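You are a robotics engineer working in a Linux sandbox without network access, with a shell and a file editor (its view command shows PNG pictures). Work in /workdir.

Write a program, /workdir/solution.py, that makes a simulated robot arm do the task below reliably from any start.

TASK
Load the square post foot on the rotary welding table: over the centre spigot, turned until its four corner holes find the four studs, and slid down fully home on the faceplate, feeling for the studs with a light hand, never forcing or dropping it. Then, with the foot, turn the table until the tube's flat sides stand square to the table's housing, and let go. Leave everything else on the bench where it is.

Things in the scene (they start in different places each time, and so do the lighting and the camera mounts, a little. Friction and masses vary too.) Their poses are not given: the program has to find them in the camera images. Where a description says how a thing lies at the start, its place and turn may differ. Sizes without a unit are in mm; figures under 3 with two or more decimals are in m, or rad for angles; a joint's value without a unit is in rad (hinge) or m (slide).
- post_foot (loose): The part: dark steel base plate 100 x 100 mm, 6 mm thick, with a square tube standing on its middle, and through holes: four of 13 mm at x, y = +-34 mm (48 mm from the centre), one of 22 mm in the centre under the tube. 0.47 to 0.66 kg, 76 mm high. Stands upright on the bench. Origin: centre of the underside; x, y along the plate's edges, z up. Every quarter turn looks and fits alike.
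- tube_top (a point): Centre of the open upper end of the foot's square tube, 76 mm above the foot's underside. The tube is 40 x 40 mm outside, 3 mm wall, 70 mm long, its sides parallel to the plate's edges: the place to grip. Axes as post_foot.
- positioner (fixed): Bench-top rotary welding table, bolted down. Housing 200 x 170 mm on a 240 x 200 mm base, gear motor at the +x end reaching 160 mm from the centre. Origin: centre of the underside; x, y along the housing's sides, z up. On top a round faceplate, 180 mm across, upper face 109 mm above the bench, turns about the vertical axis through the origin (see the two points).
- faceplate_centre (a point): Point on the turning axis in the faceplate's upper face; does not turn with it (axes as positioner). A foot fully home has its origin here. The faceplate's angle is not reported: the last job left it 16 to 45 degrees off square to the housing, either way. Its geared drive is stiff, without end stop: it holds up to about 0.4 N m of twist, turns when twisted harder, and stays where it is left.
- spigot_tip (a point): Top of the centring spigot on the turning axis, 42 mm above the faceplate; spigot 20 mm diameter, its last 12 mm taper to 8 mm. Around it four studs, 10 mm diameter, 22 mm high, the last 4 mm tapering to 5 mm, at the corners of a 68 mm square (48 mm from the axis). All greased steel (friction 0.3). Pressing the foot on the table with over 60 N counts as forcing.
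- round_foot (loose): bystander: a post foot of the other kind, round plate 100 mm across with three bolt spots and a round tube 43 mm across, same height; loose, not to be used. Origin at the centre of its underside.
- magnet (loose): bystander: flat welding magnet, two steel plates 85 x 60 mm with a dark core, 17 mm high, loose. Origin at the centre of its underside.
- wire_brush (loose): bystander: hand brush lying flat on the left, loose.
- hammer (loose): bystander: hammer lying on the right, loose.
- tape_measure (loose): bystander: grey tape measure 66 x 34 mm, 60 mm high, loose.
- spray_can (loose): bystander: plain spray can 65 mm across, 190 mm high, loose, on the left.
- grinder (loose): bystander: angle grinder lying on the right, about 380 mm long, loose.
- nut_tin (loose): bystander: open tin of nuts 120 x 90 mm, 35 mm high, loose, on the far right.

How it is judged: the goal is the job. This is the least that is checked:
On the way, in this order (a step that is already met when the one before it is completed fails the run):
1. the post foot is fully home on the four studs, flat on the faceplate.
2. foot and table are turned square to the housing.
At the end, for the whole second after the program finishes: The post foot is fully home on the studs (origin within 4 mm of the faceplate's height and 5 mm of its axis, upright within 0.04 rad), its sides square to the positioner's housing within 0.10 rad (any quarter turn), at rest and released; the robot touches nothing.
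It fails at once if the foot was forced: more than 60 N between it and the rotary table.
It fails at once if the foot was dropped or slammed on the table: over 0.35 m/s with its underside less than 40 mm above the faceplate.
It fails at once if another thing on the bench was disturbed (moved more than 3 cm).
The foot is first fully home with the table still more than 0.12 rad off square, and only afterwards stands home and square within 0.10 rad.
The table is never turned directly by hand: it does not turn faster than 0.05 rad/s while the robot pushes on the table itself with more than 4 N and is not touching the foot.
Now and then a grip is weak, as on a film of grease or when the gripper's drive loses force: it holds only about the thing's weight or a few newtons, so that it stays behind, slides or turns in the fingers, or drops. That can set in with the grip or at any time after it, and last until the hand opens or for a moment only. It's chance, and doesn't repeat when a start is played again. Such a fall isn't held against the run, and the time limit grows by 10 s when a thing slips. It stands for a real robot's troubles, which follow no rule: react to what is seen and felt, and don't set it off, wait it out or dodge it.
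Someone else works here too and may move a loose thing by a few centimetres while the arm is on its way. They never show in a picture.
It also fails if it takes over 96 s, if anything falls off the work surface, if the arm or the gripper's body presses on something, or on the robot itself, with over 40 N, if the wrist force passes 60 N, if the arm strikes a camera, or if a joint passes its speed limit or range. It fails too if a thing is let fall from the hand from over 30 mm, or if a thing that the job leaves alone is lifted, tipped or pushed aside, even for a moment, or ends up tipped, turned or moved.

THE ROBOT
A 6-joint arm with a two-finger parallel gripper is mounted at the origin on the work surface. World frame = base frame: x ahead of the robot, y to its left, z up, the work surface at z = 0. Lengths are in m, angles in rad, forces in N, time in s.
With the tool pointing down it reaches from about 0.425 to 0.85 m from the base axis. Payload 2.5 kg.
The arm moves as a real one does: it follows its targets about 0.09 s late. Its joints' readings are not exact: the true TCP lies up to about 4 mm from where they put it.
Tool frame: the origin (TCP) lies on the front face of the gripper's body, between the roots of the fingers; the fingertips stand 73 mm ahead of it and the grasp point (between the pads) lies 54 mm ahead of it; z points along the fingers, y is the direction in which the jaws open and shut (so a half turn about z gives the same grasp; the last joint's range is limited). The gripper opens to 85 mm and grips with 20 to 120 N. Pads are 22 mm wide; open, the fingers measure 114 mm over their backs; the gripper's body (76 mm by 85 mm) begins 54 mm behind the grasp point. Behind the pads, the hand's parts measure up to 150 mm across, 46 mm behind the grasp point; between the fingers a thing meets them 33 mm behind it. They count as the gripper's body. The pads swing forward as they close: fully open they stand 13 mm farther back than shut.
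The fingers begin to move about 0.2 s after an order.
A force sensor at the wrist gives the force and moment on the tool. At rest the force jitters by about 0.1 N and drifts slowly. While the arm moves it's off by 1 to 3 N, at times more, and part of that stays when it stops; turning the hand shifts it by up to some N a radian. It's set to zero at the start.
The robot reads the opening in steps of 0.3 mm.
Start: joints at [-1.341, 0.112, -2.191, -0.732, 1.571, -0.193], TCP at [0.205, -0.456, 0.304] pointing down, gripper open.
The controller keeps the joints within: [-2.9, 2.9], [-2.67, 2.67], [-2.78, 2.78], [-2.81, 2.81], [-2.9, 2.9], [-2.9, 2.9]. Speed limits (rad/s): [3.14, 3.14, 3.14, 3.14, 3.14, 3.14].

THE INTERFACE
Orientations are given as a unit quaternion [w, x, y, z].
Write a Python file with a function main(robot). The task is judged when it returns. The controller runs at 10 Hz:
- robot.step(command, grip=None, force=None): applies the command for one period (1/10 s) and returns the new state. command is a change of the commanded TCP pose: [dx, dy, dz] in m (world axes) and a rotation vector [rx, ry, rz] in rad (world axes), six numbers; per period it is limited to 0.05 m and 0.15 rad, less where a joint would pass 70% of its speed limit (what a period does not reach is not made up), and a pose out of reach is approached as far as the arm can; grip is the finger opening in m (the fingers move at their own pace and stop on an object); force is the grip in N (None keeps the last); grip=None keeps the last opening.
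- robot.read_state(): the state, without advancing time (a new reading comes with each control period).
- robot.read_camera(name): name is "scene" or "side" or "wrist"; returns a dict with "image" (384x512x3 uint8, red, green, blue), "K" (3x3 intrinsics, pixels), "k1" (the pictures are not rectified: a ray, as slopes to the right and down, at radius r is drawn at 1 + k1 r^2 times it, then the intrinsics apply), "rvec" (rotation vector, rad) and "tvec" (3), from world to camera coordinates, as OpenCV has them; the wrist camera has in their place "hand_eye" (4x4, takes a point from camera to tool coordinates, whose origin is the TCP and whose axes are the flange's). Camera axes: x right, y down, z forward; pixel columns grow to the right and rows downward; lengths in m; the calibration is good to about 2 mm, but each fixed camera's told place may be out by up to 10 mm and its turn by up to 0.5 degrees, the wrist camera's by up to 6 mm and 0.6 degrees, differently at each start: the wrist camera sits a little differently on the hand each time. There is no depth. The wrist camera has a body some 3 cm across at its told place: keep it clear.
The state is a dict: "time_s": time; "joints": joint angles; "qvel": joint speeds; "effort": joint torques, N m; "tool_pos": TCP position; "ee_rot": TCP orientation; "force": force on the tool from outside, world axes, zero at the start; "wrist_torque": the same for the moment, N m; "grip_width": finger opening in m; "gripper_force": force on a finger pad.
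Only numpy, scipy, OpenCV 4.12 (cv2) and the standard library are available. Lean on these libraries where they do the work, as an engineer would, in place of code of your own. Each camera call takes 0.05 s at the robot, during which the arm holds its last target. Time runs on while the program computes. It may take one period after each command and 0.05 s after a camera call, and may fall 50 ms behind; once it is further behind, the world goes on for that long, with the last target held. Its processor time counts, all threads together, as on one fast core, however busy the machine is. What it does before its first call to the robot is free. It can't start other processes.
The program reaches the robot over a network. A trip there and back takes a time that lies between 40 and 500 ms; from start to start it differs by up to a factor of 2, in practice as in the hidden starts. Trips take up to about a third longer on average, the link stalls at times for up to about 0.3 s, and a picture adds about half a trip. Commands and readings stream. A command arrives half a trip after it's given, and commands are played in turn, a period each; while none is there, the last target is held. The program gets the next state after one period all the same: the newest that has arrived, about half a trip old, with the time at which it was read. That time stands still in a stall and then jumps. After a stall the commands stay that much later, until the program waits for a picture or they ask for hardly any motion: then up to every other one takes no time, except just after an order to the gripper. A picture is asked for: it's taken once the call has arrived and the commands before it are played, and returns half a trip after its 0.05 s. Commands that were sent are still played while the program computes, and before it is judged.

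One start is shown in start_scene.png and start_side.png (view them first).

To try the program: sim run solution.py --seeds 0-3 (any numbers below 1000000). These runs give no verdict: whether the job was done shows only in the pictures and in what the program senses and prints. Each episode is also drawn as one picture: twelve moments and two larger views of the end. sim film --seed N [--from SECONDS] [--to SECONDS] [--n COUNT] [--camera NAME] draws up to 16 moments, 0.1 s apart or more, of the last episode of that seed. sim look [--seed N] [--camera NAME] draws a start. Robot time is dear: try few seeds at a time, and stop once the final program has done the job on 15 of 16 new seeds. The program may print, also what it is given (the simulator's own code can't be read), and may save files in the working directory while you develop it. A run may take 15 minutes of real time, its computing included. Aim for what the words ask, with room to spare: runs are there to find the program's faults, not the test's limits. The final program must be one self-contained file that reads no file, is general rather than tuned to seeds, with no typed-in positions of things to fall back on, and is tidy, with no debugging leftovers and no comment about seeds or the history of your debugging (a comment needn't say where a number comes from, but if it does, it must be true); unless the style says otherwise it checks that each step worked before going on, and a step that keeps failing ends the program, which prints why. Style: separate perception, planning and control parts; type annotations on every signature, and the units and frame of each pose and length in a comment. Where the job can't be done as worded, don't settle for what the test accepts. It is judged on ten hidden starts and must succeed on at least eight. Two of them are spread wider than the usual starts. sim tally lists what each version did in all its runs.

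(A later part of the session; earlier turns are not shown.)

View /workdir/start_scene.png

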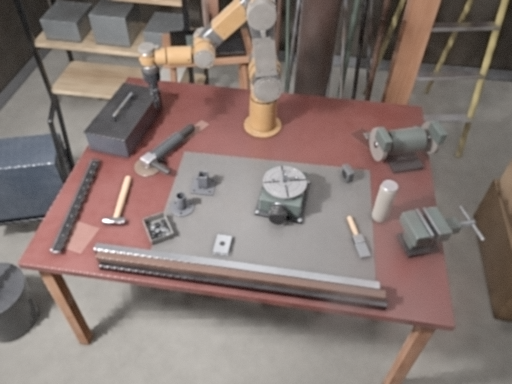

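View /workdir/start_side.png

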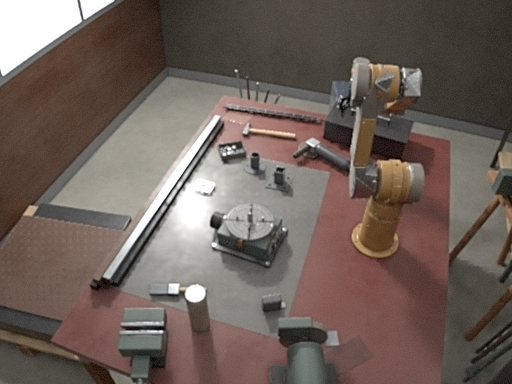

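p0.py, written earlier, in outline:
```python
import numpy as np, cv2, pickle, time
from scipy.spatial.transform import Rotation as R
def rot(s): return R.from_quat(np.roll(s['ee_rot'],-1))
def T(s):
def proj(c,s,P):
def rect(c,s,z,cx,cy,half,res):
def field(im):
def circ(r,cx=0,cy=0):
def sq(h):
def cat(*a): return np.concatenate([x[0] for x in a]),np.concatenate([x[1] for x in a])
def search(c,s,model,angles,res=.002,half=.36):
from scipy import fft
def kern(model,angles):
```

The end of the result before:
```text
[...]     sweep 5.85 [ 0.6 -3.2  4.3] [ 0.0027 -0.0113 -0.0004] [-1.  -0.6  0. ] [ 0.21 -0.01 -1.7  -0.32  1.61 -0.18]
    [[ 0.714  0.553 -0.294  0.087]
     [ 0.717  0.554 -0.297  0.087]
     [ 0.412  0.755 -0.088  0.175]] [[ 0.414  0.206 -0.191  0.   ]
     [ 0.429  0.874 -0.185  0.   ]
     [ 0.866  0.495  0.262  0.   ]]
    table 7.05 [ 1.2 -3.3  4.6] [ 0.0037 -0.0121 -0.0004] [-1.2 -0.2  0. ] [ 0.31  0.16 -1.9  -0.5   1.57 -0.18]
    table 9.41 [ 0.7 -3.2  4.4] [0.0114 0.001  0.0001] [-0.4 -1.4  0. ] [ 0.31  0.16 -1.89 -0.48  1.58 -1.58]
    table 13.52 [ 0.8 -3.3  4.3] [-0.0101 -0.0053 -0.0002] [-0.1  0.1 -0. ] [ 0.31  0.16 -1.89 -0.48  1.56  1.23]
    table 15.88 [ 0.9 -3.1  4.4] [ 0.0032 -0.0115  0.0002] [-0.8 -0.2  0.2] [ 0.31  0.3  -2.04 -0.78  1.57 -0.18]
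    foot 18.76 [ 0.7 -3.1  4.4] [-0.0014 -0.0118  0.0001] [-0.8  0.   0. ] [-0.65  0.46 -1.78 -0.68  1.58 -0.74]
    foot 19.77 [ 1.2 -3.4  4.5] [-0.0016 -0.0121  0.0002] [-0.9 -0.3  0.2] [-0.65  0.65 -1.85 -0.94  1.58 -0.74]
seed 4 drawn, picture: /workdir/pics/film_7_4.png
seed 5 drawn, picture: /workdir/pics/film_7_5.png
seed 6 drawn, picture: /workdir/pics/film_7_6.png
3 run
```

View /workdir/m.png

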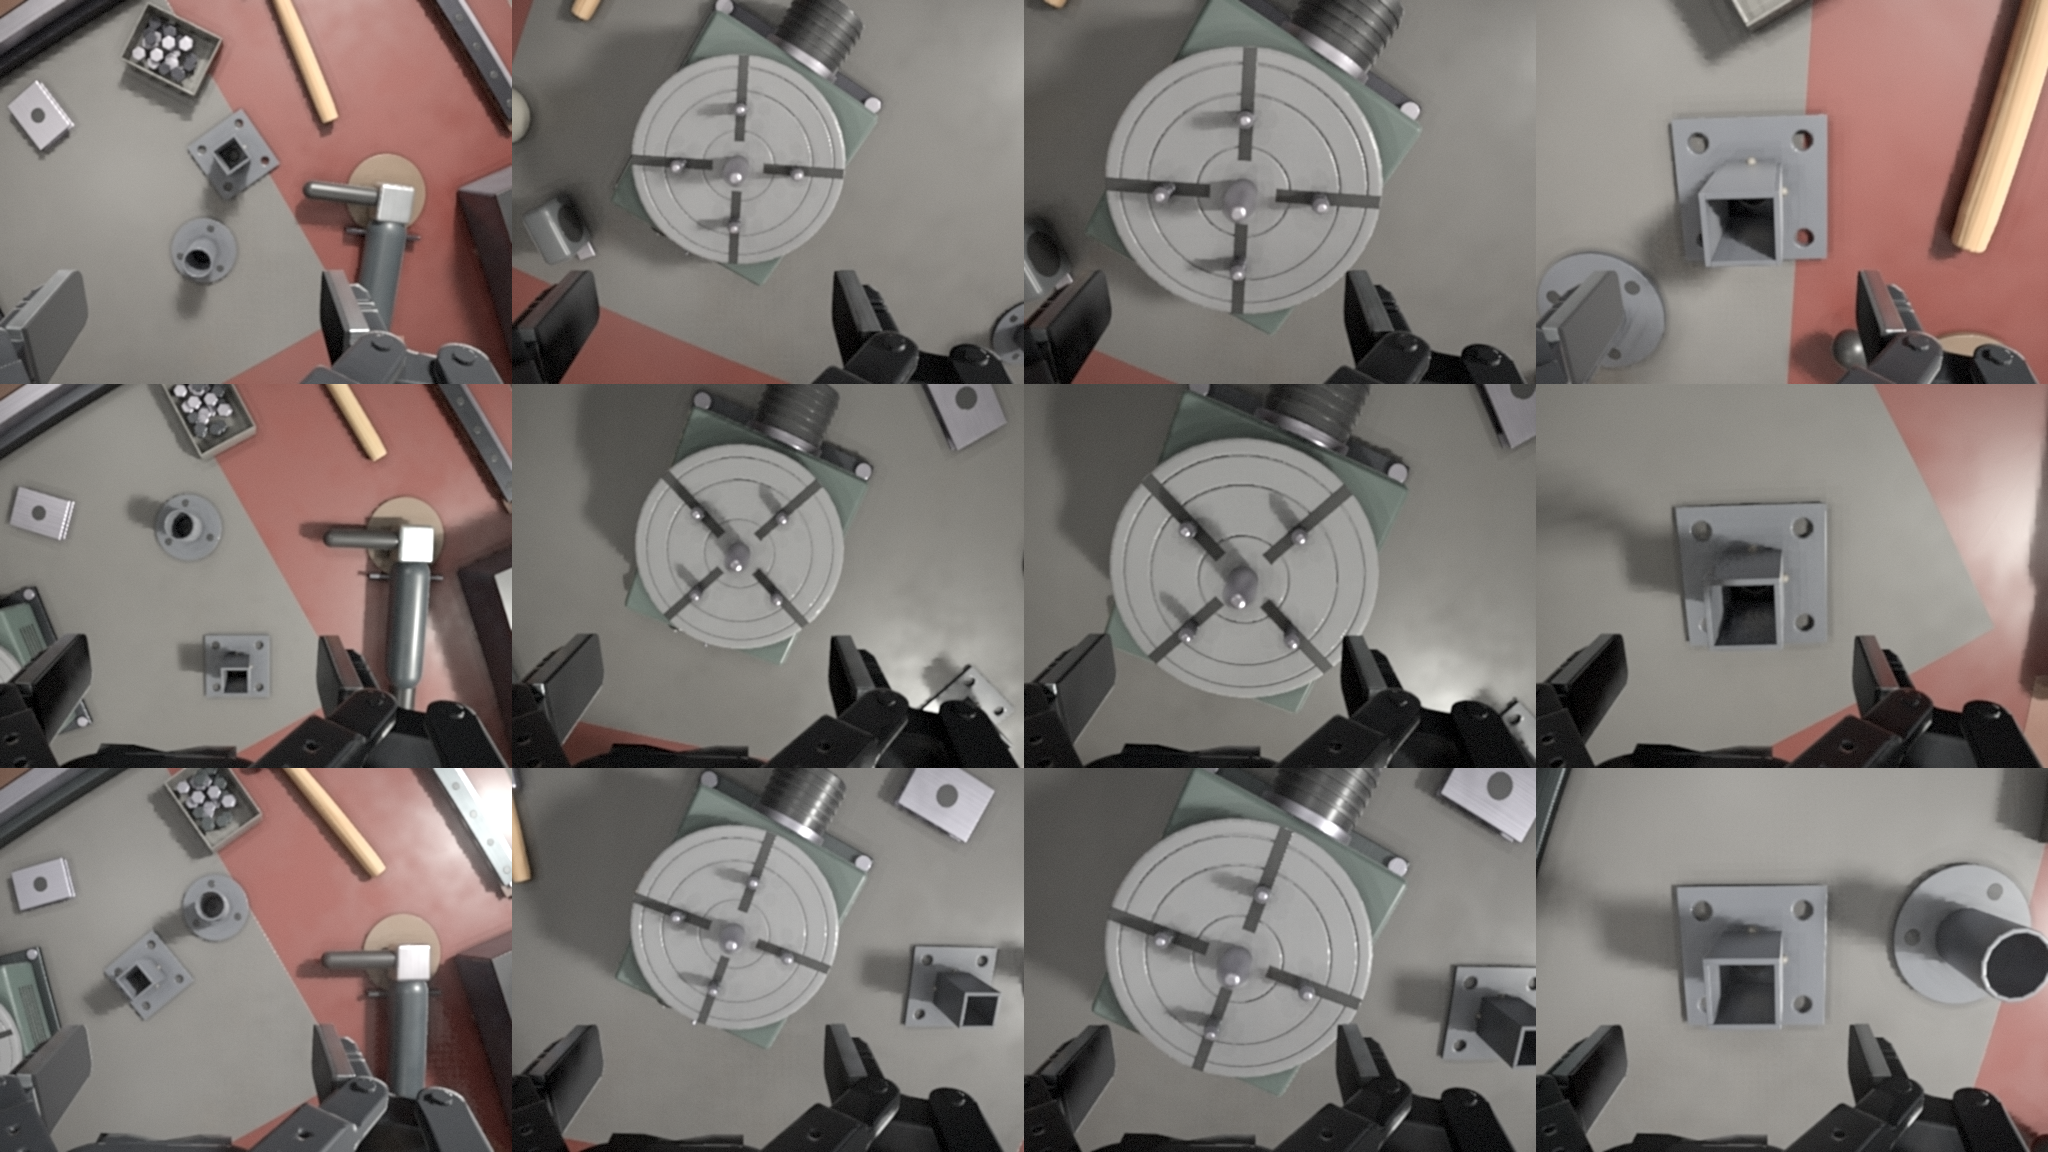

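```bash
cd /workdir; cat > t1.py <<'E'
from p0 import *
import glob
fs=sorted(glob.glob('data/cl*'));print(fs)
f,p,o=pickle.load(open(fs[1],'rb'))
a=[rect(o[6][1],o[6][2],.109,p[1],p[2],.11,.00025), rect(o[1][1],o[1][2],.07,p[1],p[2],.22,.0005)]
b=[cv2.resize(o[8][1]['image'][80:300,110:330],(881,881),interpolation=cv2.INTER_CUBIC), rect(o[4][1],o[4][2],.07,p[1],p[2],.22,.0005)]
cv2.imwrite('m.png',np.vstack([np.hstack(a),np.hstack(b)])[...,::-1])
E
python3 t1.py
```

View /workdir/m.png

```text
['data/cl_3761.pkl', 'data/cl_5487.pkl', 'data/cl_5535.pkl']
```

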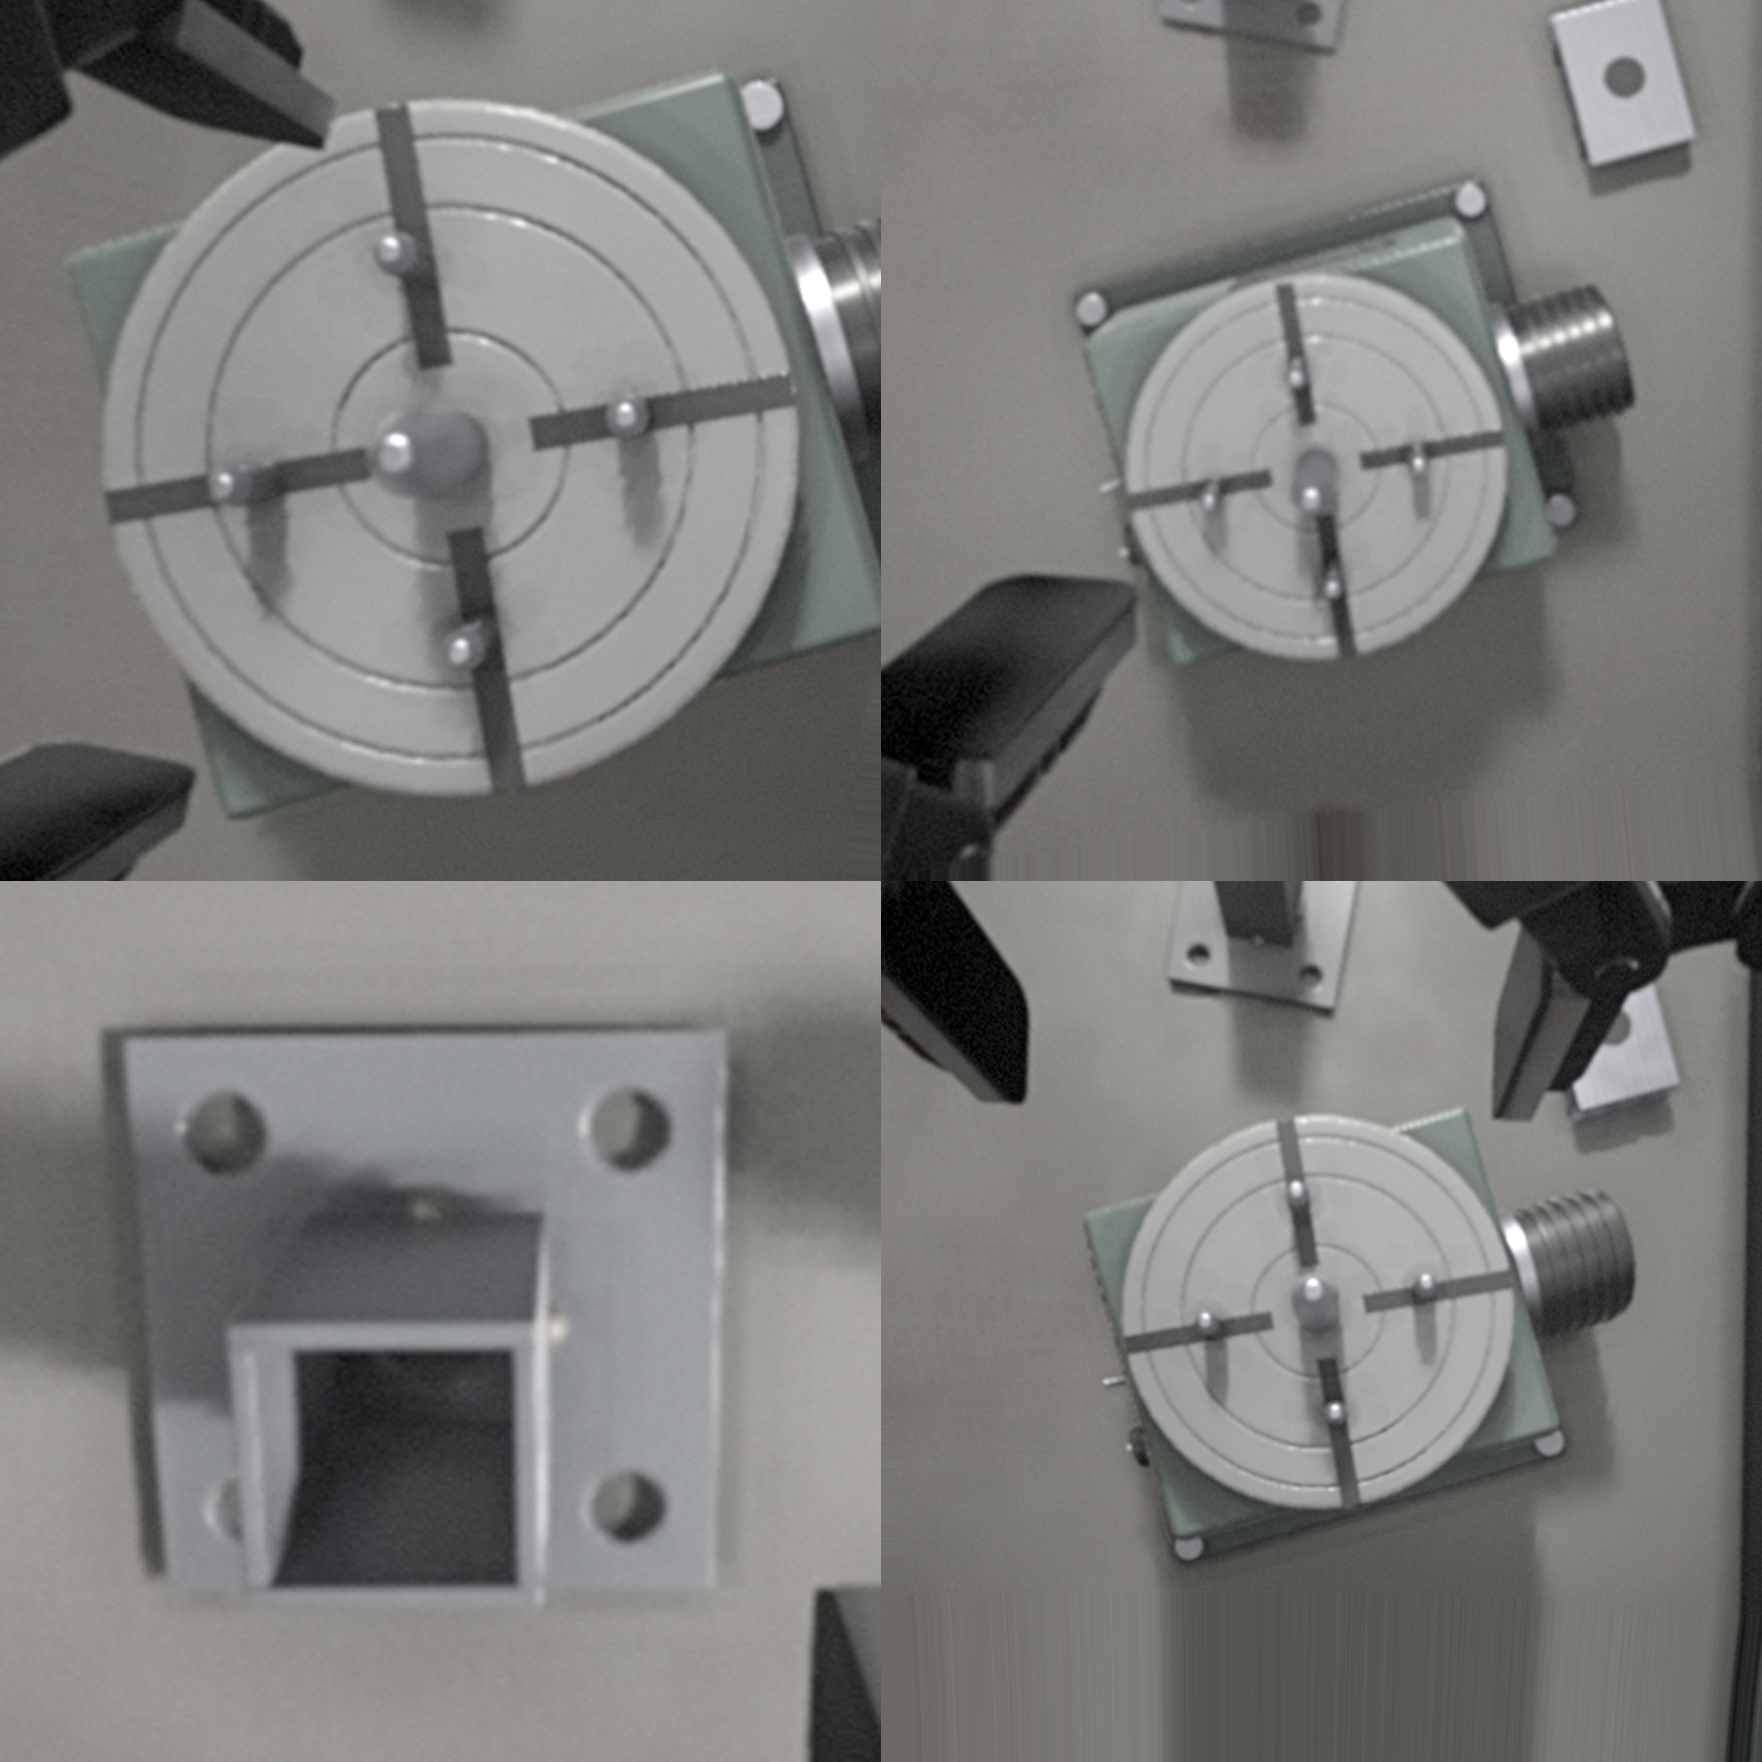

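```bash
cd /workdir; cat > a_perception.py <<'E'
"""Load the square post foot on the rotary welding table and turn it square to the housing.

Lengths are in m, angles in rad, forces in N, times in s. A pose is a 4x4 matrix that takes
points from a thing's own frame to the world (robot base) frame, unless a comment names another.
The file has four parts: perception, planning, control, and the job that ties them together.
"""
from __future__ import annotations

from dataclasses import dataclass
from itertools import product
from typing import Any, Callable, Iterator, Sequence

import cv2
import numpy as np
from scipy import fft
from scipy.optimize import least_squares
from scipy.spatial.transform import Rotation

cv2.setNumThreads(1)

Array = np.ndarray
QUARTER = np.pi / 2

# Post foot: m, in its own frame (origin at the centre of the underside).
PLATE_HALF = 0.050
PLATE_TOP = 0.006
HOLE_OFFSET = 0.034
HOLE_RADIUS = 0.0065
TUBE_HALF = 0.020
TUBE_WALL = 0.003
TUBE_TOP = 0.076

# Rotary table: m. Its frames have their origin at the centre of the faceplate's upper face.
FACE_HEIGHT = 0.109     # above the bench
FACE_RADIUS = 0.090
SLOT_HALF = 0.004       # the studs stand in four dark radial slots
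SPIGOT_TOP = 0.042
STUD_TOP = 0.022
HOUSING_HALF = (0.100, 0.085)
HOUSING_TOP = -0.029
BASE_HALF = (0.120, 0.100)
BASE_TOP = -0.099


class Setback(Exception):
    """A step did not work; the job looks again and retries."""


class Abort(Exception):
    """The job cannot go on."""


def make_pose(position: Sequence[float] = (0, 0, 0), rotvec: Sequence[float] = (0, 0, 0)) -> Array:
    """Pose from a position (m) and a rotation vector (rad), both in the parent frame."""
    pose = np.eye(4)
    pose[:3, :3] = Rotation.from_rotvec(rotvec).as_matrix()
    pose[:3, 3] = position
    return pose


def nudged(pose: Array, change: Array) -> Array:
    """The pose shifted by change[:3] (m) and turned on the spot by change[3:] (rad), parent axes."""
    result = make_pose(pose[:3, 3] + change[:3], change[3:])
    result[:3, :3] = result[:3, :3] @ pose[:3, :3]
    return result


def difference(goal: Array, start: Array) -> Array:
    """The change (m, rad; parent axes) that nudges start onto goal."""
    turn = Rotation.from_matrix(goal[:3, :3] @ start[:3, :3].T).as_rotvec()
    return np.r_[goal[:3, 3] - start[:3, 3], turn]


def transform(pose: Array, points: Array) -> Array:
    """Points (m) taken from the pose's own frame to its parent frame."""
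    return points @ pose[:3, :3].T + pose[:3, 3]


def yaw_of(pose: Array) -> float:
    """Heading of the pose's x axis (rad, about the parent's z)."""
    return float(np.arctan2(pose[1, 0], pose[0, 0]))


def tilt_of(pose: Array) -> float:
    """Angle between the pose's z axis and its parent's (rad)."""
    return float(np.arccos(np.clip(pose[2, 2], -1, 1)))


def off_square(angle: float) -> float:
    """The angle's distance from the nearest quarter turn (rad, signed)."""
    return (angle + QUARTER / 2) % QUARTER - QUARTER / 2


# ------------------------------------------------------------------------------------------------
# Perception: edge models of the things, searched for and then fitted in wrist pictures
# ------------------------------------------------------------------------------------------------

EDGE_SPACING = 0.002    # m between the sample points of a model
WEAK_EDGE = 0.015       # slope of the log brightness per pixel at which an edge starts to count
MAP_CELLS = 256         # the search runs on a top-down map of this many cells a side
MAP_STEP = 0.0025       # m per cell

# An edge model has one row per sample: point (3; m, the thing's frame), horizontal unit normal
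# (3), and sign: +1 or -1 where the picture gets brighter or darker along the normal, else 0.


def edge_rows(points: Array, normals: Array, z: float, sign: int) -> Array:
    """Edge model from points (m) and normals given as x + iy, at height z (m)."""
    points, normals = np.broadcast_arrays(points, normals)
    points, normals, one = points.ravel(), normals.ravel(), np.ones(points.size)
    return np.c_[points.real, points.imag, z * one, normals.real, normals.imag, 0 * one, sign * one]


def circle_edges(centre: complex, radius: float, z: float) -> Array:
    """Edge model of a level circle (m)."""
    count = max(20, int(2 * np.pi * radius / EDGE_SPACING))
    normals = np.exp(2j * np.pi * np.arange(count) / count)
    return edge_rows(centre + radius * normals, normals, z, 0)


def rectangle_edges(half_x: float, half_y: float, z: float) -> Array:
    """Edge model of a level, centred rectangle (m), without its corners."""
    sides = []
    for k, (out, along) in enumerate([(half_x, half_y), (half_y, half_x)] * 2):
        run = np.linspace(-1, 1, int(2 * along / EDGE_SPACING)) * (along - EDGE_SPACING)
        sides.append(edge_rows((out + 1j * run) * 1j ** k, np.array(1j ** k), z, 0))
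    return np.vstack(sides)


def slot_edges() -> Array:
    """Edge model of the slots' sides, which lie on the diagonals of the faceplate's frame."""
    run = np.r_[np.arange(0.024, 0.038, EDGE_SPACING), np.arange(0.058, 0.088, EDGE_SPACING / 2)]
    axes = np.exp(1j * QUARTER * (np.arange(4) + 0.5))[:, None]
    return np.vstack([edge_rows((run + side * SLOT_HALF) * axes, side * axes, 0, 1)
                      for side in (1j, -1j)])


def box_corners(x: Sequence[float], y: Sequence[float], z: Sequence[float]) -> Array:
    """Corners of the box with the given limits (m)."""
    return np.array(list(product(x, y, z)), float)


FOOT_EDGES = np.vstack(
    [rectangle_edges(PLATE_HALF, PLATE_HALF, PLATE_TOP)]
    + [circle_edges(HOLE_OFFSET * (1 + 1j) * 1j ** k, HOLE_RADIUS, PLATE_TOP) for k in range(4)]
    + [rectangle_edges(half, half, TUBE_TOP) for half in (TUBE_HALF, TUBE_HALF - TUBE_WALL)])
FACE_EDGES = np.vstack([circle_edges(0, FACE_RADIUS, 0), slot_edges()])
HOUSING_EDGES = np.vstack([rectangle_edges(*HOUSING_HALF, HOUSING_TOP),
                           rectangle_edges(*BASE_HALF, BASE_TOP)])

# Convex bodies that hide edges: corner points, m, in the thing's frame.
TUBE_BODY = box_corners((-TUBE_HALF, TUBE_HALF), (-TUBE_HALF, TUBE_HALF), (PLATE_TOP, TUBE_TOP))
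PLATE_BODY = box_corners((-PLATE_HALF, PLATE_HALF), (-PLATE_HALF, PLATE_HALF), (0, PLATE_TOP))
FACE_BODY = circle_edges(0, FACE_RADIUS, 0)[::8, :3]


def hand_bodies(opening: float) -> list[Array]:
    """Convex bodies around the fingers and their links (m, tool frame) at an opening (m)."""
    inner, bodies = opening / 2, []
    tip = 0.073 - 0.013 * (opening / 0.085) ** 2
    for side in (1, -1):
        mirror = np.array([1, side, 1])
        pad = box_corners((-0.012, 0.012), (inner, inner + 0.012), (tip - 0.040, tip))
        knuckle = box_corners((-0.019, 0.019), (inner + 0.002, inner + 0.030), (tip - 0.040,))
        root = box_corners((-0.019, 0.019), (0.005, 0.070), (0,))
        bodies += [pad * mirror, np.vstack([knuckle, root]) * mirror]
    return bodies


@dataclass
class View:
    """A wrist picture and the state of the hand when it was taken."""
    shade: Array        # log of the colour picture
    intrinsics: Array   # pixels
    k1: float
    tool: Array         # TCP pose
    opening: float      # m

    def project(self, points: Array) -> Array:
        """Pixels of points given in the camera frame (m)."""
        slopes = points[..., :2] / np.maximum(points[..., 2:], 1e-3)
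        radius2 = np.minimum((slopes ** 2).sum(-1, keepdims=True), 1.5)
        scale = np.diag(self.intrinsics)[:2]
        return slopes * (1 + self.k1 * radius2) * scale + self.intrinsics[:2, 2]

    def sample(self, pixels: Array) -> Array:
        """The shade at a 2-D array of pixel positions."""
        return cv2.remap(self.shade, pixels.astype(np.float32), None, cv2.INTER_CUBIC,
                         borderMode=cv2.BORDER_REPLICATE)


@dataclass
class Matches:
    """Model points (m, thing's frame) with the picture edges found for them (pixels)."""
    view: View
    points: Array
    pixels: Array
    normals: Array
    tried: int          # how many model points were in sight

    def errors(self, mount: Array, pose: Array) -> Array:
        """Distances across the edges (pixels), for a camera mount (tool frame) and thing pose."""
        to_camera = np.linalg.solve(self.view.tool @ mount, pose)
        drawn = self.view.project(transform(to_camera, self.points))
        return ((drawn - self.pixels) * self.normals).sum(1)


@dataclass
class Sighting:
    """A pose of a thing and how well the picture backs it, from 0 to 1."""
    pose: Array
    support: float


class Template:
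    """Spectra of an edge model at many headings, for a search over the top-down map."""

    def __init__(self, edges: Array, headings: int) -> None:
        self.yaws = np.arange(headings) * QUARTER / headings
        self.levels = np.unique(edges[:, 2])
        level = np.searchsorted(self.levels, edges[:, 2])
        kernels = np.zeros((headings, len(self.levels), MAP_CELLS, MAP_CELLS), np.complex64)
        for kernel, turn in zip(kernels, np.exp(1j * self.yaws)):
            cells = (edges[:, 0] + 1j * edges[:, 1]) * turn / MAP_STEP
            rows, columns = np.rint([cells.imag, cells.real]).astype(int)
            doubled = ((edges[:, 3] + 1j * edges[:, 4]) * turn) ** 2
            np.add.at(kernel, (level, rows, columns), doubled / len(edges))
        self.spectra = fft.fft2(kernels).conj()


FOOT_TEMPLATE = Template(FOOT_EDGES, 18)
FACE_TEMPLATE = Template(FACE_EDGES, 30)

# Expected errors of a first guess (x, y, z in m; turns about them in rad; world axes).
STANDING = np.array([0.02, 0.02, 0.004, 0.004, 0.004, 0.2])
LOOSE = np.array([0.02, 0.02, 0.02, 0.1, 0.1, 0.2])
MOUNT_ERROR = np.array([0.004] * 3 + [0.007] * 3)
EDGE_NOISE = 0.5        # pixels
PRIOR_WEIGHT = 1.5      # pixels per expected error; high, as neighbouring samples err together


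class Eye:
    """Finds the things in wrist pictures, and keeps the camera's mount calibrated."""

    def __init__(self, told_mount: Array) -> None:
        self.told_mount = told_mount    # camera pose in the tool frame
        self.mount = told_mount

    def pixels(self, view: View, pose: Array, points: Array) -> Array:
        """Where points (m) of a thing at pose are drawn."""
        return view.project(transform(np.linalg.solve(view.tool @ self.mount, pose), points))

    def cover(self, view: View, bodies: Sequence[tuple[Array, Array]]) -> Array:
        """Mask of the pixels hidden by the hand or by (pose, convex body) pairs, or at the border."""
        mask = np.ones(view.shade.shape[:2], np.uint8)
        mask[1:-1, 1:-1] = 0
        for pose, body in [*bodies, *((view.tool, part) for part in hand_bodies(view.opening))]:
            outline = np.rint(self.pixels(view, pose, body)).astype(np.int32)
            cv2.fillConvexPoly(mask, cv2.convexHull(outline), 1)
        return cv2.dilate(mask, np.ones((7, 7), np.uint8))

    def in_sight(self, view: View, pose: Array, edges: Array,
                 bodies: Sequence[tuple[Array, Array]] = ()) -> Array:
        """The rows of an edge model that nothing hides."""
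        mask = self.cover(view, bodies)
        last = np.array(mask.shape[::-1]) - 1
        columns, rows = np.clip(np.rint(self.pixels(view, pose, edges[:, :3])), 0, last).astype(int).T
        return edges[mask[rows, columns] == 0]

    def foot_edges(self, view: View, foot: Array) -> Array:
        """The foot's edges in sight."""
        rim = FOOT_EDGES[:, 2] == TUBE_TOP
        return np.vstack([self.in_sight(view, foot, FOOT_EDGES[rim]),
                          self.in_sight(view, foot, FOOT_EDGES[~rim], [(foot, TUBE_BODY)])])

    def direction_map(self, view: View, corner: Array, z: float) -> Array:
        """Edge directions (doubled angle, as x + iy) on the map at height z from corner (m, world)."""
        steps = np.arange(MAP_CELLS, dtype=np.float32) * MAP_STEP
        grid = np.dstack([*np.meshgrid(steps, steps), np.zeros((MAP_CELLS, MAP_CELLS))])
        pixels = self.pixels(view, make_pose((*corner, z)), grid).astype(np.float32)
        shade = cv2.GaussianBlur(view.sample(pixels), (0, 0), 0.8)
        slope_x, slope_y = (cv2.Sobel(shade, -1, dx, 1 - dx, scale=1 / 8) for dx in (1, 0))
        doubled = ((slope_x + 1j * slope_y) ** 2).mean(-1)
        hidden = cv2.remap(self.cover(view, ()), pixels, None, cv2.INTER_NEAREST, borderValue=1)
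        return (1 - hidden) * doubled / (np.abs(doubled) + WEAK_EDGE ** 2)

    def search(self, view: View, template: Template, z: float) -> Sighting:
        """The best upright pose for a template whose origin is at height z (m, world)."""
        camera = view.tool @ self.mount
        centre = camera[:2, 3] + camera[:2, 2] * (z - camera[2, 3]) / camera[2, 2]
        corner = centre - MAP_CELLS * MAP_STEP / 2
        maps = np.array([self.direction_map(view, corner, z + level) for level in template.levels],
                        np.complex64)
        scores = fft.ifft2((template.spectra * fft.fft2(maps)).sum(1)).real
        heading, row, column = np.unravel_index(scores.argmax(), scores.shape)
        position = corner + MAP_STEP * np.array([column, row])
        return Sighting(make_pose((*position, z), (0, 0, template.yaws[heading])), float(scores.max()))

    def match(self, view: View, pose: Array, edges: Array, reach: float) -> Matches:
        """For each model point, the best picture edge within reach (pixels) across it."""
        points = edges[:, :3]
        if len(points) == 0:
            return Matches(view, points, points[:, :2], points[:, :2], 0)
        drawn = self.pixels(view, pose, points)
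        along = self.pixels(view, pose, points + 1e-4 * np.cross((0, 0, 1), edges[:, 3:6])) - drawn
        along /= np.linalg.norm(along, axis=1, keepdims=True) + 1e-12
        normals = along[:, ::-1] * (-1, 1)
        offsets = np.arange(-reach - 1, reach + 1.1, 0.5)
        across = drawn[:, None] + offsets[:, None] * normals[:, None]
        profile = np.mean([view.sample(across + k * along[:, None]) for k in (-1, 0, 1)], axis=0)
        slope = profile[:, 2:] - profile[:, :-2]
        strength = np.where(edges[:, 6:] == 0, np.sqrt((slope ** 2).mean(-1)),
                            edges[:, 6:] * slope.mean(-1))
        before, middle, after = strength[:, :-2], strength[:, 1:-1], strength[:, 2:]
        peaks = (middle >= before) & (middle > after) & (middle > WEAK_EDGE)
        merit = peaks * np.sqrt(np.abs(middle)) * np.exp(-(offsets[2:-2] / reach) ** 2)
        found = np.flatnonzero(peaks.any(1))
        best = merit.argmax(1)[found]
        before, middle, after = before[found, best], middle[found, best], after[found, best]
        shift = offsets[2:-2][best] + 0.25 * (before - after) / (before - 2 * middle + after)
        pixels = drawn[found] + shift[:, None] * normals[found]
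        return Matches(view, points[found], pixels, normals[found], len(points))

    def fit(self, view: View, guess: Array, edges_at: Callable[[Array], Array], spread: Array,
            reaches: Sequence[float] = (7, 4, 2.5, 2)) -> Sighting:
        """Refine a pose on the edges that edges_at(pose) gives; spread is the guess's error."""
        scaled = np.zeros(6)
        for reach in reaches:
            pose = nudged(guess, scaled * spread)
            matches = self.match(view, pose, edges_at(pose), reach)
            scaled = solve(lambda x: matches.errors(self.mount, nudged(guess, x * spread)),
                           scaled, max(EDGE_NOISE, reach / 4))
        pose = nudged(guess, scaled * spread)
        close = np.abs(matches.errors(self.mount, pose)) < 2 * EDGE_NOISE
        return Sighting(pose, close.sum() / max(matches.tried, 120))

    def fit_foot(self, view: View, guess: Array, spread: Array) -> Sighting:
        """The foot near a guessed pose."""
        return self.fit(view, guess, lambda pose: self.foot_edges(view, pose), spread)

    def fit_face(self, view: View, guess: Array, spread: Array, foot: Array | None = None) -> Sighting:
        """The faceplate near a guessed pose, partly hidden by the foot if that is given."""
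        bodies = [] if foot is None else [(foot, PLATE_BODY), (foot, TUBE_BODY)]
        return self.fit(view, guess, lambda pose: self.in_sight(view, pose, FACE_EDGES, bodies), spread)

    def find_foot(self, view: View, z: float, spread: Array = STANDING) -> Sighting:
        """The foot anywhere in the picture, with its underside near height z (m, world)."""
        rough = self.search(view, FOOT_TEMPLATE, z)
        fitted = self.fit_foot(view, rough.pose, spread)
        print('   foot', round(rough.support, 2), round(fitted.support, 2))  # DEV
        return fitted

    def find_face(self, view: View) -> Sighting:
        """The bare faceplate anywhere in the picture; its x and y lie along the studs' square."""
        rough = self.search(view, FACE_TEMPLATE, FACE_HEIGHT)
        fitted = self.fit_face(view, rough.pose, LOOSE)
        print('   face', round(rough.support, 2), round(fitted.support, 2))  # DEV
        return fitted

    def calibrate(self, seen: Sequence[tuple[View, Array]]) -> Array:
        """Correct the mount so that (view, faceplate pose) pairs agree; returns that one pose."""
        guess = make_pose((*seen[-1][1][:2, 3], FACE_HEIGHT), (0, 0, yaw_of(seen[-1][1])))
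        spread = np.array([0.02, 0.02, 0.0003, 0.003, 0.003, 0.2])
        matches = []
        for view, pose in seen:
            quarters = round((yaw_of(guess) - yaw_of(pose)) / QUARTER)
            pose = pose @ make_pose(rotvec=(0, 0, quarters * QUARTER))
            matches.append(self.match(view, pose, self.in_sight(view, pose, FACE_EDGES), 2))

        def unpack(x: Array) -> tuple[Array, Array]:
            return nudged(self.told_mount, x[:6] * MOUNT_ERROR), nudged(guess, x[6:] * spread)

        def errors(x: Array) -> Array:
            mount, face = unpack(x)
            return np.concatenate([each.errors(mount, face) for each in matches])

        best = solve(errors, solve(errors, np.zeros(12), 10), EDGE_NOISE)
        print('   calib', np.round(best[:6] * MOUNT_ERROR * 1e3, 1), np.round(best[8:11] * spread[2:5] * 1e3, 1), np.median(np.abs(errors(best))).round(2))  # DEV
        if np.median(np.abs(errors(best))) > 2 * EDGE_NOISE:
            raise Setback("the pictures of the faceplate do not agree")
        self.mount, face = unpack(best)
        return face

    def housing_yaw(self, views: Sequence[View], face: Array) -> float:
        """Heading of the housing's sides (rad, world) around the faceplate at face."""
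        def edges_at(view: View, pose: Array) -> Array:
            return self.in_sight(view, pose, HOUSING_EDGES[::2], [(face, FACE_BODY)])

        def upright(yaw: float) -> Array:
            return make_pose(face[:3, 3], (0, 0, yaw))

        corner = face[:2, 3] - MAP_CELLS * MAP_STEP / 2
        yaws = np.radians(np.arange(180))
        scores = np.zeros(len(yaws))
        turns = np.exp(1j * yaws)[:, None]
        for view, level in product(views, (HOUSING_TOP, BASE_TOP)):
            edges = HOUSING_EDGES[HOUSING_EDGES[:, 2] == level]
            cells = (edges[:, 0] + 1j * edges[:, 1]) * turns / MAP_STEP
            rows, columns = np.rint([cells.imag, cells.real]).astype(int) + MAP_CELLS // 2
            found = self.direction_map(view, corner, face[2, 3] + level)[rows, columns]
            scores += (found / ((edges[:, 3] + 1j * edges[:, 4]) * turns) ** 2).real.mean(1)
        guess = upright(yaws[scores.argmax()])
        spread = np.array([0.001, 0.001, 0.002, 0.002, 0.002, 0.05])
        fits = [self.fit(view, guess, lambda pose: edges_at(view, pose), spread, (3, 2)) for view in views]
        headings = np.unwrap([yaw_of(each.pose) for each in fits])
        print('   housing', yaws[scores.argmax()].round(3), (scores.max() / len(views)).round(2), headings.round(3), [round(float(f.support), 2) for f in fits])  # DEV
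        if np.ptp(headings) > 0.04 or max(each.support for each in fits) < 0.3:
            raise Setback("the housing's sides were not seen clearly")
        return float(np.median(headings))


def solve(errors: Callable[[Array], Array], start: Array, scale: float) -> Array:
    """Robust fit of parameters that are scaled by their expected errors; scale is in pixels."""
    def residuals(x: Array) -> Array:
        error = errors(x) / scale
        return np.r_[np.sign(error) * np.sqrt(np.log1p(error ** 2)) * scale, PRIOR_WEIGHT * x]

    return least_squares(residuals, start, method="lm", xtol=1e-3, ftol=1e-3).x
E
cat > t2.py <<'E'
from a_perception import *
import glob,pickle,time
def mk(c,s):
    T=np.eye(4);T[:3,:3]=Rotation.from_quat(np.roll(s['ee_rot'],-1)).as_matrix();T[:3,3]=s['tool_pos']
    return View(np.log(c['image'].astype('f4')+20),c['K'],c['k1'],T,s['grip_width'])
def draw(eye,v,items,bodies=()):
    im=cv2.resize((np.exp(v.shade)-20).clip(0,255).astype('u1')[...,::-1],None,fx=2,fy=2,interpolation=cv2.INTER_CUBIC)
    m=cv2.resize(eye.cover(v,bodies),None,fx=2,fy=2); cv2.drawContours(im,cv2.findContours(m,cv2.RETR_LIST,cv2.CHAIN_APPROX_NONE)[0],-1,(255,200,0),1)
    for p,e in items:
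        for u in eye.pixels(v,p,e[:,:3]): cv2.circle(im,tuple(np.rint(u*2+.5).astype(int).tolist()),1,(0,0,255),-1)
    return im
def show(p): return np.round(p[:3,3]*1e3,1),round(off_square(yaw_of(p)),3),round(tilt_of(p),3)
if __name__=='__main__':
  ims=[]
  for f in sorted(glob.glob('data/cl*')):
    _,_,o=pickle.load(open(f,'rb')); V=[mk(c,s) for _,c,s in o]; eye=Eye(o[0][1]['hand_eye'])
    t=time.process_time();S=[eye.find_face(v) for v in V[:7]];print(time.process_time()-t)
    for idx in ([2,3,4],[2,3,5],[2,4,5],[2,3,4,5,6]):
        eye.mount=eye.told_mount
        face=eye.calibrate([(V[i],S[i].pose) for i in idx]);print(idx,show(face))
    t=time.process_time();h=eye.housing_yaw(V[2:6],face);print(time.process_time()-t)
    for v in V[2:7]: print(show(eye.fit_face(v,face,LOOSE).pose))
    t=time.process_time()
    for v in V: F=eye.find_foot(v,0); print(show(F.pose))
    print(time.process_time()-t)
    print(show(eye.fit_foot(V[8],F.pose,LOOSE).pose))
    ims.append(np.hstack([draw(eye,V[4],[(face,FACE_EDGES),(make_pose(face[:3,3],(0,0,h)),HOUSING_EDGES)]),draw(eye,V[8],[(F.pose,eye.foot_edges(V[8],F.pose))])]))
  cv2.imwrite('m.png',np.vstack(ims[:2]))
E
OMP_NUM_THREADS=1 OPENBLAS_NUM_THREADS=1 python3 t2.py
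```

View /workdir/m.png

```text
   face 0.31 0.41
   face 0.77 0.92
   face 0.76 0.99
   face 0.86 0.98
   face 0.85 0.98
   face 0.85 0.98
   face 0.76 0.97
0.8212119769999999
   calib [-3.6 -1.2 -5.9  2.8  1.  -3.3] [-0.  -2.   1.7] 0.21
[2, 3, 4] (array([534.7, 136.4, 109. ]), 0.191, 0.003)
   calib [-2.7 -0.6 -5.5  5.4 -1.6 -7.5] [-0.  -4.   1.6] 0.2
[2, 3, 5] (array([534.6, 136.3, 109. ]), 0.196, 0.004)
   calib [-2.7 -1.  -5.4  4.4 -1.6 -7.4] [-0.1 -2.8  1.7] 0.22
[2, 4, 5] (array([534.7, 136.4, 108.9]), 0.195, 0.003)
   calib [-3.1 -1.6 -5.7  1.9 -0.5 -4.1] [-0.1 -5.2  1.7] 0.22
[2, 3, 4, 5, 6] (array([534.7, 136.4, 108.9]), 0.192, 0.005)
   housing 3.019 0.85 [3.008 3.016 3.009 3.006] [0.75, 0.64, 0.7, 0.74]
0.22969219500000015
(array([534.6, 136.4, 109.1]), 0.19, 0.02)
(array([534.6, 136.6, 108.7]), 0.193, 0.015)
(array([534.7, 136.4, 109. ]), 0.191, 0.008)
(array([534.8, 136.3, 109.6]), 0.192, 0.016)
(array([534.6, 136.3, 108.7]), 0.194, 0.011)
   foot 0.44 0.8
(array([ 3.719e+02, -1.992e+02,  3.000e-01]), -0.495, 0.0)
   foot 0.37 0.53
(array([ 599. , -237.7,   -4.7]), -0.321, 0.0)
   foot 0.29 0.41
(array([499.3, 184.8,   2.2]), -0.714, 0.001)
   foot 0.31 0.42
(array([571.3, 144.2,   1.4]), 0.689, 0.001)
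   foot 0.3 0.43
(array([ 6.048e+02,  1.130e+02, -4.000e-01]), -0.514, 0.001)
   foot 0.29 0.62
(array([701. , 169.1,  -3.2]), -0.269, 0.0)
   foot 0.31 0.38
(array([579.7, 153.5,   3.3]), -0.654, 0.001)
   foot 0.62 0.87
(array([ 373.8, -199.5,    1.7]), -0.493, 0.005)
   foot 0.64 0.8
(array([ 373.7, -199.5,    1.7]), -0.493, 0.004)
0.9149898649999999
(array([ 373.7, -199.5,    2. ]), -0.494, 0.007)
   face 0.34 0.37
   face 0.87 0.9
   face 0.84 0.99
   face 0.81 0.99
   face 0.82 0.98
   face 0.81 0.97
   face 0.74 0.97
0.6885764330000002
   calib [ 0.1  0.8 -7.8  1.4  1.   1.2] [-0.  -2.5  0.5] 0.17
[2, 3, 4] (array([586.7, 120.1, 109. ]), 0.613, 0.003)
   calib [ 1.6  0.7 -7.2  2.7 -2.6 -3.6] [-0.  -3.   0.8] 0.18
[2, 3, 5] (array([586.9, 120.3, 109. ]), 0.618, 0.003)
   calib [ 0.6  1.3 -7.8  2.7  0.1  1.2] [-0.  -2.8  1.2] 0.18
[2, 4, 5] (array([586.7, 120.3, 109. ]), 0.613, 0.003)
   calib [-0.3  0.4 -8.  -0.   2.3  3.7] [-0.1 -4.2 -0.8] 0.2
[2, 3, 4, 5, 6] (array([586.7, 120.2, 108.9]), 0.61, 0.004)
   housing 2.845 0.88 [2.853 2.855 2.846 2.851] [0.76, 0.83, 0.77, 0.68]
0.22425157100000082
(array([586.8, 120.1, 108.5]), 0.609, 0.014)
(array([586.9, 120.2, 109.5]), 0.611, 0.012)
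(array([586.6, 120.2, 108.5]), 0.61, 0.008)
(array([586.8, 120.4, 109.5]), 0.61, 0.017)
(array([586.7, 120.1, 108.8]), 0.61, 0.008)
   foot 0.74 0.91
(array([ 546.1, -139.5,    3.7]), 0.17, 0.001)
   foot 0.73 0.94
(array([ 547.5, -139.8,    2.2]), 0.177, 0.001)
   foot 0.33 0.4
(array([666.6, 131.6,  -2.7]), -0.157, 0.001)
   foot 0.67 0.84
(array([ 548.8, -139.8,    1.7]), 0.173, 0.001)
   foot 0.36 0.4
(array([6.479e+02, 1.264e+02, 3.000e-01]), -0.01, 0.001)
   foot 0.31 0.37
(array([5.205e+02, 1.015e+02, 5.000e-01]), -0.176, 0.0)
   foot 0.36 0.83
(array([ 548.9, -139.7,    1.2]), 0.177, 0.001)
   foot 0.71 0.89
(array([ 547.5, -139.6,    1.9]), 0.173, 0.005)
   foot 0.68 0.84
(array([ 547.7, -139.9,    2. ]), 0.174, 0.005)
0.9081817860000001
(array([ 547.7, -139.9,    2.3]), 0.173, 0.01)
   face 0.31 0.35
   face 0.33 0.44
   face 0.9 0.96
   face 0.89 0.99
   face 0.87 0.98
   face 0.88 0.98
   face 0.84 0.95
0.8105221600000005
   calib [-1.  -1.8  0.4 -1.8  8.2  1.5] [-0.  -0.4 -1.4] 0.21
[2, 3, 4] (array([497.8, 263.9, 109. ]), -0.372, 0.001)
   calib [-0.9 -1.7  0.7 -1.9  7.6  2.1] [-0.1 -2.8 -2.3] 0.23
[2, 3, 5] (array([497.7, 263.8, 108.9]), -0.373, 0.004)
   calib [-0.8 -2.1  0.3 -2.9  7.6  2.8] [-0.1 -2.3 -0.5] 0.21
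[2, 4, 5] (array([497.8, 263.9, 108.9]), -0.373, 0.002)
   calib [ 0.1 -2.4  0.8 -5.2  4.6  7.6] [-0.1 -3.9 -2.9] 0.23
[2, 3, 4, 5, 6] (array([497.8, 263.9, 108.9]), -0.378, 0.005)
   housing 3.037 0.97 [3.048 3.045 3.041 3.051] [0.78, 0.81, 0.75, 0.75]
0.23316798699999985
(array([497.6, 263.8, 109.4]), -0.38, 0.008)
(array([497.9, 264. , 109.3]), -0.378, 0.013)
(array([497.8, 263.9, 108.6]), -0.378, 0.005)
(array([497.9, 263.8, 109.6]), -0.379, 0.019)
(array([497.6, 263.8, 108.9]), -0.378, 0.012)
   foot 0.76 0.86
(array([ 554.8, -295.6,    2.6]), 0.102, 0.001)
   foot 0.73 0.79
(array([ 554.8, -295.4,    1.4]), 0.109, 0.002)
   foot 0.31 0.4
(array([684. , 430.3,   1.4]), -0.143, 0.002)
   foot 0.29 0.5
(array([395. , 274.1,   3.4]), 0.412, 0.002)
   foot 0.31 0.42
(array([424.2, 253. ,  -2.8]), 0.334, 0.001)
   foot 0.28 0.35
(array([450.6, 223.5,   9.7]), 0.516, 0.0)
   foot 0.31 0.42
(array([439.4, 278.3,   1.8]), -0.615, 0.001)
   foot 0.69 0.89
(array([ 555.8, -295.3,    2.3]), 0.105, 0.003)
   foot 0.68 0.9
(array([ 555.7, -295.4,    2.4]), 0.104, 0.001)
0.8700360830000005
(array([ 555.7, -295.4,    2.4]), 0.104, 0.002)
```

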